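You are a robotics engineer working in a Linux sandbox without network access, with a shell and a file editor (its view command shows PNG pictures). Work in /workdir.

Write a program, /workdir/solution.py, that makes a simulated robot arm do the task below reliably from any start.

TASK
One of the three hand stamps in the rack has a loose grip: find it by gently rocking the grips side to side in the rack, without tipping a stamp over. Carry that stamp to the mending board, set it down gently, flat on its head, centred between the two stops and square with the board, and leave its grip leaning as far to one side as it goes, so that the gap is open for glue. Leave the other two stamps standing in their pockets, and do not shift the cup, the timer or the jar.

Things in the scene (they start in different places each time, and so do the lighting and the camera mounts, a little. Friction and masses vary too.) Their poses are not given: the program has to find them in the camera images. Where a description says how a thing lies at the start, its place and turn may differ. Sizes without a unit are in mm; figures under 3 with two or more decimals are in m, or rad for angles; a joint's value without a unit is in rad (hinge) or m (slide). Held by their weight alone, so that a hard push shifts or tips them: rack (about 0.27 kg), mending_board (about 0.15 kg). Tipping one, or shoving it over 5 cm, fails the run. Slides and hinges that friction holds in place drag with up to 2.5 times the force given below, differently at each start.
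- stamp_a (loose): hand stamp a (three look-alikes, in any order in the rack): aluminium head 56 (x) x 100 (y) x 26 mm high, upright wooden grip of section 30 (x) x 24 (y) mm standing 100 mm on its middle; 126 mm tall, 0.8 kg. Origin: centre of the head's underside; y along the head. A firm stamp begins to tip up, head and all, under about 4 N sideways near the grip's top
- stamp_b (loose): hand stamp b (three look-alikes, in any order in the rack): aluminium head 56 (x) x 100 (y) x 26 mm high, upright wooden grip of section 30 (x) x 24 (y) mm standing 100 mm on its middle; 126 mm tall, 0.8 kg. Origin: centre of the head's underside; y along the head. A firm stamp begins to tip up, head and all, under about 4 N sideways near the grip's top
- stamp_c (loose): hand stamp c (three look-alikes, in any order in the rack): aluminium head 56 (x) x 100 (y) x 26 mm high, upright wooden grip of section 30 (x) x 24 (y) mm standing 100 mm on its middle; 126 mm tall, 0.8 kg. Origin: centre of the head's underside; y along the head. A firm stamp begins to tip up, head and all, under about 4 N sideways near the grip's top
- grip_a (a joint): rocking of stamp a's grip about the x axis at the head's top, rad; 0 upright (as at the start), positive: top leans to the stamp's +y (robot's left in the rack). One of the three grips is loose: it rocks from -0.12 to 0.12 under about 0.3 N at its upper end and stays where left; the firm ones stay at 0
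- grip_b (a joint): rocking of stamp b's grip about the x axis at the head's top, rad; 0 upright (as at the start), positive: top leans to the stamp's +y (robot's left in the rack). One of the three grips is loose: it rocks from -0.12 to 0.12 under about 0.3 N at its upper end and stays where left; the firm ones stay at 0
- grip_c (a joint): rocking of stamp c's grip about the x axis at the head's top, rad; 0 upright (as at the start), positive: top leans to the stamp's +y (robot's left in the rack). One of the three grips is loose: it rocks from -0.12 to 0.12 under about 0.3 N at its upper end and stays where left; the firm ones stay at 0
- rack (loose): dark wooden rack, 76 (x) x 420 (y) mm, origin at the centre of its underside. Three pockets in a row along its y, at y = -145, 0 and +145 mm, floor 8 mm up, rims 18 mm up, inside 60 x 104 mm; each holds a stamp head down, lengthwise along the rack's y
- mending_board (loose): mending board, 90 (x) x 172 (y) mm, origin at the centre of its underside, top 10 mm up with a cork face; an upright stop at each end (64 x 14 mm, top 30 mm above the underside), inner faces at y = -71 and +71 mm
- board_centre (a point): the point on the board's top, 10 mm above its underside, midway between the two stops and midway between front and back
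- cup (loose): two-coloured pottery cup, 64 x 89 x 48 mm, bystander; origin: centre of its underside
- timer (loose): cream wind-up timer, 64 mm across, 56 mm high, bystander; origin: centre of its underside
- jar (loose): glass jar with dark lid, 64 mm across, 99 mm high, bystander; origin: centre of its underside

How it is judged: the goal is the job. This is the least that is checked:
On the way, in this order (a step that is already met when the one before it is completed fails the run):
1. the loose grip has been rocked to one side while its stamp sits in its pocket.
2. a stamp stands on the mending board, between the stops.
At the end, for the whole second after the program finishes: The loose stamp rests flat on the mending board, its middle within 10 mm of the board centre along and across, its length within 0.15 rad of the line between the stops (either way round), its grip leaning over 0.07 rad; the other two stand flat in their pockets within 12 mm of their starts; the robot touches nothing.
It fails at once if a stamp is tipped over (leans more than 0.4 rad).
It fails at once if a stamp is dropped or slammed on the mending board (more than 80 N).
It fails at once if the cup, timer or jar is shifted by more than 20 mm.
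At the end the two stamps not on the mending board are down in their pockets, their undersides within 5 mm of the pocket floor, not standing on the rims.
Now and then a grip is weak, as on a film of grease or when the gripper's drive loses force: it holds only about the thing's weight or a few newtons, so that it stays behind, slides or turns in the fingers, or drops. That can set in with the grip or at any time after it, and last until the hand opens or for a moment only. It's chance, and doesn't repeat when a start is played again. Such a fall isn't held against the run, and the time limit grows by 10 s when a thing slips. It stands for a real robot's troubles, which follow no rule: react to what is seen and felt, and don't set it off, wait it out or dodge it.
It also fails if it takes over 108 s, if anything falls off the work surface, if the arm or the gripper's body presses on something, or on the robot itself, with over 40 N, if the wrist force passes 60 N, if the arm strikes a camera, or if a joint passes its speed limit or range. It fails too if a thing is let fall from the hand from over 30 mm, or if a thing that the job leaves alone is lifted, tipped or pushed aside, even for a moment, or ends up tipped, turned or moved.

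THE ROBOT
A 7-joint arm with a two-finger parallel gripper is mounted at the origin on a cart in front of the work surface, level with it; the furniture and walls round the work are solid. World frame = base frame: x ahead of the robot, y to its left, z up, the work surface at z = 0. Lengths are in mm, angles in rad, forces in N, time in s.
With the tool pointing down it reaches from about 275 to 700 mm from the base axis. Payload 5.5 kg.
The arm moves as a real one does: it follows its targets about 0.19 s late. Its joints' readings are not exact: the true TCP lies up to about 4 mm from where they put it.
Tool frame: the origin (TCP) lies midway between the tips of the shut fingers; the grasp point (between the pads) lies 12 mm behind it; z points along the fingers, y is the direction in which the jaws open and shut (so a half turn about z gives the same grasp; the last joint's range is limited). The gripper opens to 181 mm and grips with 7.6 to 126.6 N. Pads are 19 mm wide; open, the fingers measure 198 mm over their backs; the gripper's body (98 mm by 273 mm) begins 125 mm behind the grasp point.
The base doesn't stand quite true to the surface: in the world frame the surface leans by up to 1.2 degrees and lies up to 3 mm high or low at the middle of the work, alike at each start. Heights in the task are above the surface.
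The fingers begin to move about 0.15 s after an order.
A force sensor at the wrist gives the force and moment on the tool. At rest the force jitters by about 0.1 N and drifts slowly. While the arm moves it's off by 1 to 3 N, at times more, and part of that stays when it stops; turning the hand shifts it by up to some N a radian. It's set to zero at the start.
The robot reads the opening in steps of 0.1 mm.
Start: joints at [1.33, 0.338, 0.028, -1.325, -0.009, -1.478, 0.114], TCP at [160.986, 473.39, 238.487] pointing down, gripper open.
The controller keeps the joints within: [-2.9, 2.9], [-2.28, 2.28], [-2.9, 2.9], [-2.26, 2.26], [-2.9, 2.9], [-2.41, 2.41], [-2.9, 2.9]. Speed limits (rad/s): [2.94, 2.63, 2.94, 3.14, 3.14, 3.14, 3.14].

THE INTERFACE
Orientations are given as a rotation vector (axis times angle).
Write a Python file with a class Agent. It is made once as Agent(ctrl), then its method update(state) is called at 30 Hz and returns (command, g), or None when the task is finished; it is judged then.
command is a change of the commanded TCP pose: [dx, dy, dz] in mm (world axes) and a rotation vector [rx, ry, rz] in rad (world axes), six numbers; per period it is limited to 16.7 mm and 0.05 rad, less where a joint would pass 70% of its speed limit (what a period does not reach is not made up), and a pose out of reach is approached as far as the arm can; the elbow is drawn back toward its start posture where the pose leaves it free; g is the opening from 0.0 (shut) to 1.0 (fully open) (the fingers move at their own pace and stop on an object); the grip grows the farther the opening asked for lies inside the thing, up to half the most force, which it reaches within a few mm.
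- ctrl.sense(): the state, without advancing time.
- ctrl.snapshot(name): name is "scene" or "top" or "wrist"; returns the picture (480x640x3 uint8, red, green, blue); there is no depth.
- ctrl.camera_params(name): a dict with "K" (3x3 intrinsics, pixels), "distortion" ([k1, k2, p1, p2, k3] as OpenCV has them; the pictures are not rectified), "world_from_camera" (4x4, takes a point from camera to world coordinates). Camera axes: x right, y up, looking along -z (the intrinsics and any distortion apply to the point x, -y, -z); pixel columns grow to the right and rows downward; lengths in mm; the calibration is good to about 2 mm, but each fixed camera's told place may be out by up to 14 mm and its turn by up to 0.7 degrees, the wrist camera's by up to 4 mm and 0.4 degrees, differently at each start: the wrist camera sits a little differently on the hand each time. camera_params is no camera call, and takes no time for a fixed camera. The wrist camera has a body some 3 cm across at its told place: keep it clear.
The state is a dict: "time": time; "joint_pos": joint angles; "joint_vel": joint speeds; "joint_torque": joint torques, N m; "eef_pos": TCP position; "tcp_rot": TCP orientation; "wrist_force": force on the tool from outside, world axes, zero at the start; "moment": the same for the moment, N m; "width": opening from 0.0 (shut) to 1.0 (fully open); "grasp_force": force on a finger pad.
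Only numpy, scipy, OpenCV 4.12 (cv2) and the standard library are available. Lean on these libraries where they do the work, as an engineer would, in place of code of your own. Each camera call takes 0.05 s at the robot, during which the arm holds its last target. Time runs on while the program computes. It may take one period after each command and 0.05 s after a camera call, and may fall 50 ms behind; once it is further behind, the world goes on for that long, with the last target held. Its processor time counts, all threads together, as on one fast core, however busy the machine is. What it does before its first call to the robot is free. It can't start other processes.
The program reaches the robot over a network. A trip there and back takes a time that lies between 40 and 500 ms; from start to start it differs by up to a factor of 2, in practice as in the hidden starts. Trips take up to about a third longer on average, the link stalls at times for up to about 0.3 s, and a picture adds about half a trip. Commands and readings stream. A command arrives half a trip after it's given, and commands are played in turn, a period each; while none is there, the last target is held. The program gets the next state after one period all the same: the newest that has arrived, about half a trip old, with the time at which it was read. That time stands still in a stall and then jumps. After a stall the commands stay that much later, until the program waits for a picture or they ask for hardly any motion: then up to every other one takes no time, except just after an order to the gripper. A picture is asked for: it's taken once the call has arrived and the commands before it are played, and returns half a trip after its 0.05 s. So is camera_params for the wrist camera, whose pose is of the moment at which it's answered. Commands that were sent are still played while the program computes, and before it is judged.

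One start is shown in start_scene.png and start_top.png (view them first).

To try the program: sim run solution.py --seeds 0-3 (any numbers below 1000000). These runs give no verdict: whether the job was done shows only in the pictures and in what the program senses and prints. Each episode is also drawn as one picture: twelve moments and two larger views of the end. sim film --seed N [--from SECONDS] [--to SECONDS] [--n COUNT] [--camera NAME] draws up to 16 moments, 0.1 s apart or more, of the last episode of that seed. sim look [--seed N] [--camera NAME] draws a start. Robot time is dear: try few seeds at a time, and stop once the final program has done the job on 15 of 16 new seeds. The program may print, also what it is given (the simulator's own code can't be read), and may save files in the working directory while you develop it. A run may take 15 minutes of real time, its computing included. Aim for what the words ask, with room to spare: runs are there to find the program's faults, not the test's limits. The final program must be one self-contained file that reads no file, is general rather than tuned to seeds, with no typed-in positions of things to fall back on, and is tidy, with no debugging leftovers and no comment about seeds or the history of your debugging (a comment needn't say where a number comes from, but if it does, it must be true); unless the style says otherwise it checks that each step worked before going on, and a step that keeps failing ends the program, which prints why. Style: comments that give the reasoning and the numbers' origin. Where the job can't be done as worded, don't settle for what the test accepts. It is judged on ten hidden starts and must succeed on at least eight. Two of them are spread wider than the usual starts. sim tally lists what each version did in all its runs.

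View /workdir/start_scene.png

View /workdir/start_top.png

```bash
cd /workdir; ls -la; sim --help; sim run --help; sim look --help; sim film --help; nproc; python3 -c "import matplotlib"
```

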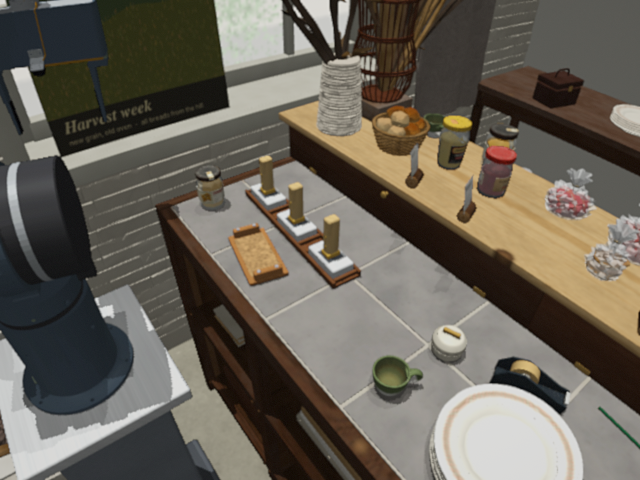

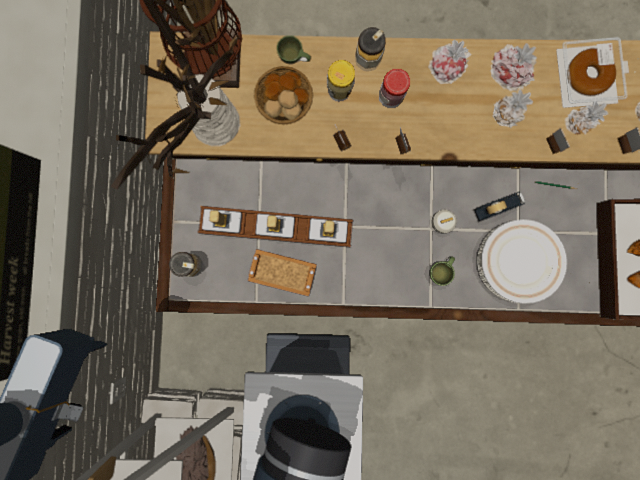

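```text
total 876
drwxr-xr-x  3 agent agent   4096 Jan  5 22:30 .
drwxr-xr-x 23 root  root    4096 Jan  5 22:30 ..
drwxr-xr-x  2 agent agent   4096 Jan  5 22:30 pics
-rw-r--r--  1 agent agent 428334 Jan  1  1970 start_scene.png
-rw-r--r--  1 agent agent 452559 Jan  1  1970 start_top.png
usage: sim [-h] {run,look,film,tally} ...

positional arguments:
  {run,look,film,tally}

options:
  -h, --help            show this help message and exit
usage: sim run [-h] [--seeds SEEDS] [--film] program

positional arguments:
  program

options:
  -h, --help     show this help message and exit
  --seeds SEEDS
  --film
usage: sim look [-h] [--seed SEED] [--camera CAMERA]

options:
  -h, --help       show this help message and exit
  --seed SEED
  --camera CAMERA
usage: sim film [-h] [--seed SEED] [--from START] [--to STOP] [--n N]
                [--camera CAMERA]

options:
  -h, --help       show this help message and exit
  --seed SEED
  --from START
  --to STOP
  --n N
  --camera CAMERA
4
Traceback (most recent call last):
  File "<string>", line 1, in <module>
    import matplotlib
ModuleNotFoundError: No module named 'matplotlib'
```

```bash
cd /workdir; for s in 1 2 3 4 5 6 7 8; do sim look --seed $s --camera top; done; sim look --seed 1 --camera wrist; ls pics; sim tally
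```

```text
picture: /workdir/pics/look_1.png
picture: /workdir/pics/look_2.png
picture: /workdir/pics/look_3.png
picture: /workdir/pics/look_4.png
picture: /workdir/pics/look_5.png
picture: /workdir/pics/look_6.png
picture: /workdir/pics/look_7.png
picture: /workdir/pics/look_8.png
picture: /workdir/pics/look_9.png
look_1.png
look_2.png
look_3.png
look_4.png
look_5.png
look_6.png
look_7.png
look_8.png
look_9.png
no runs yet
```

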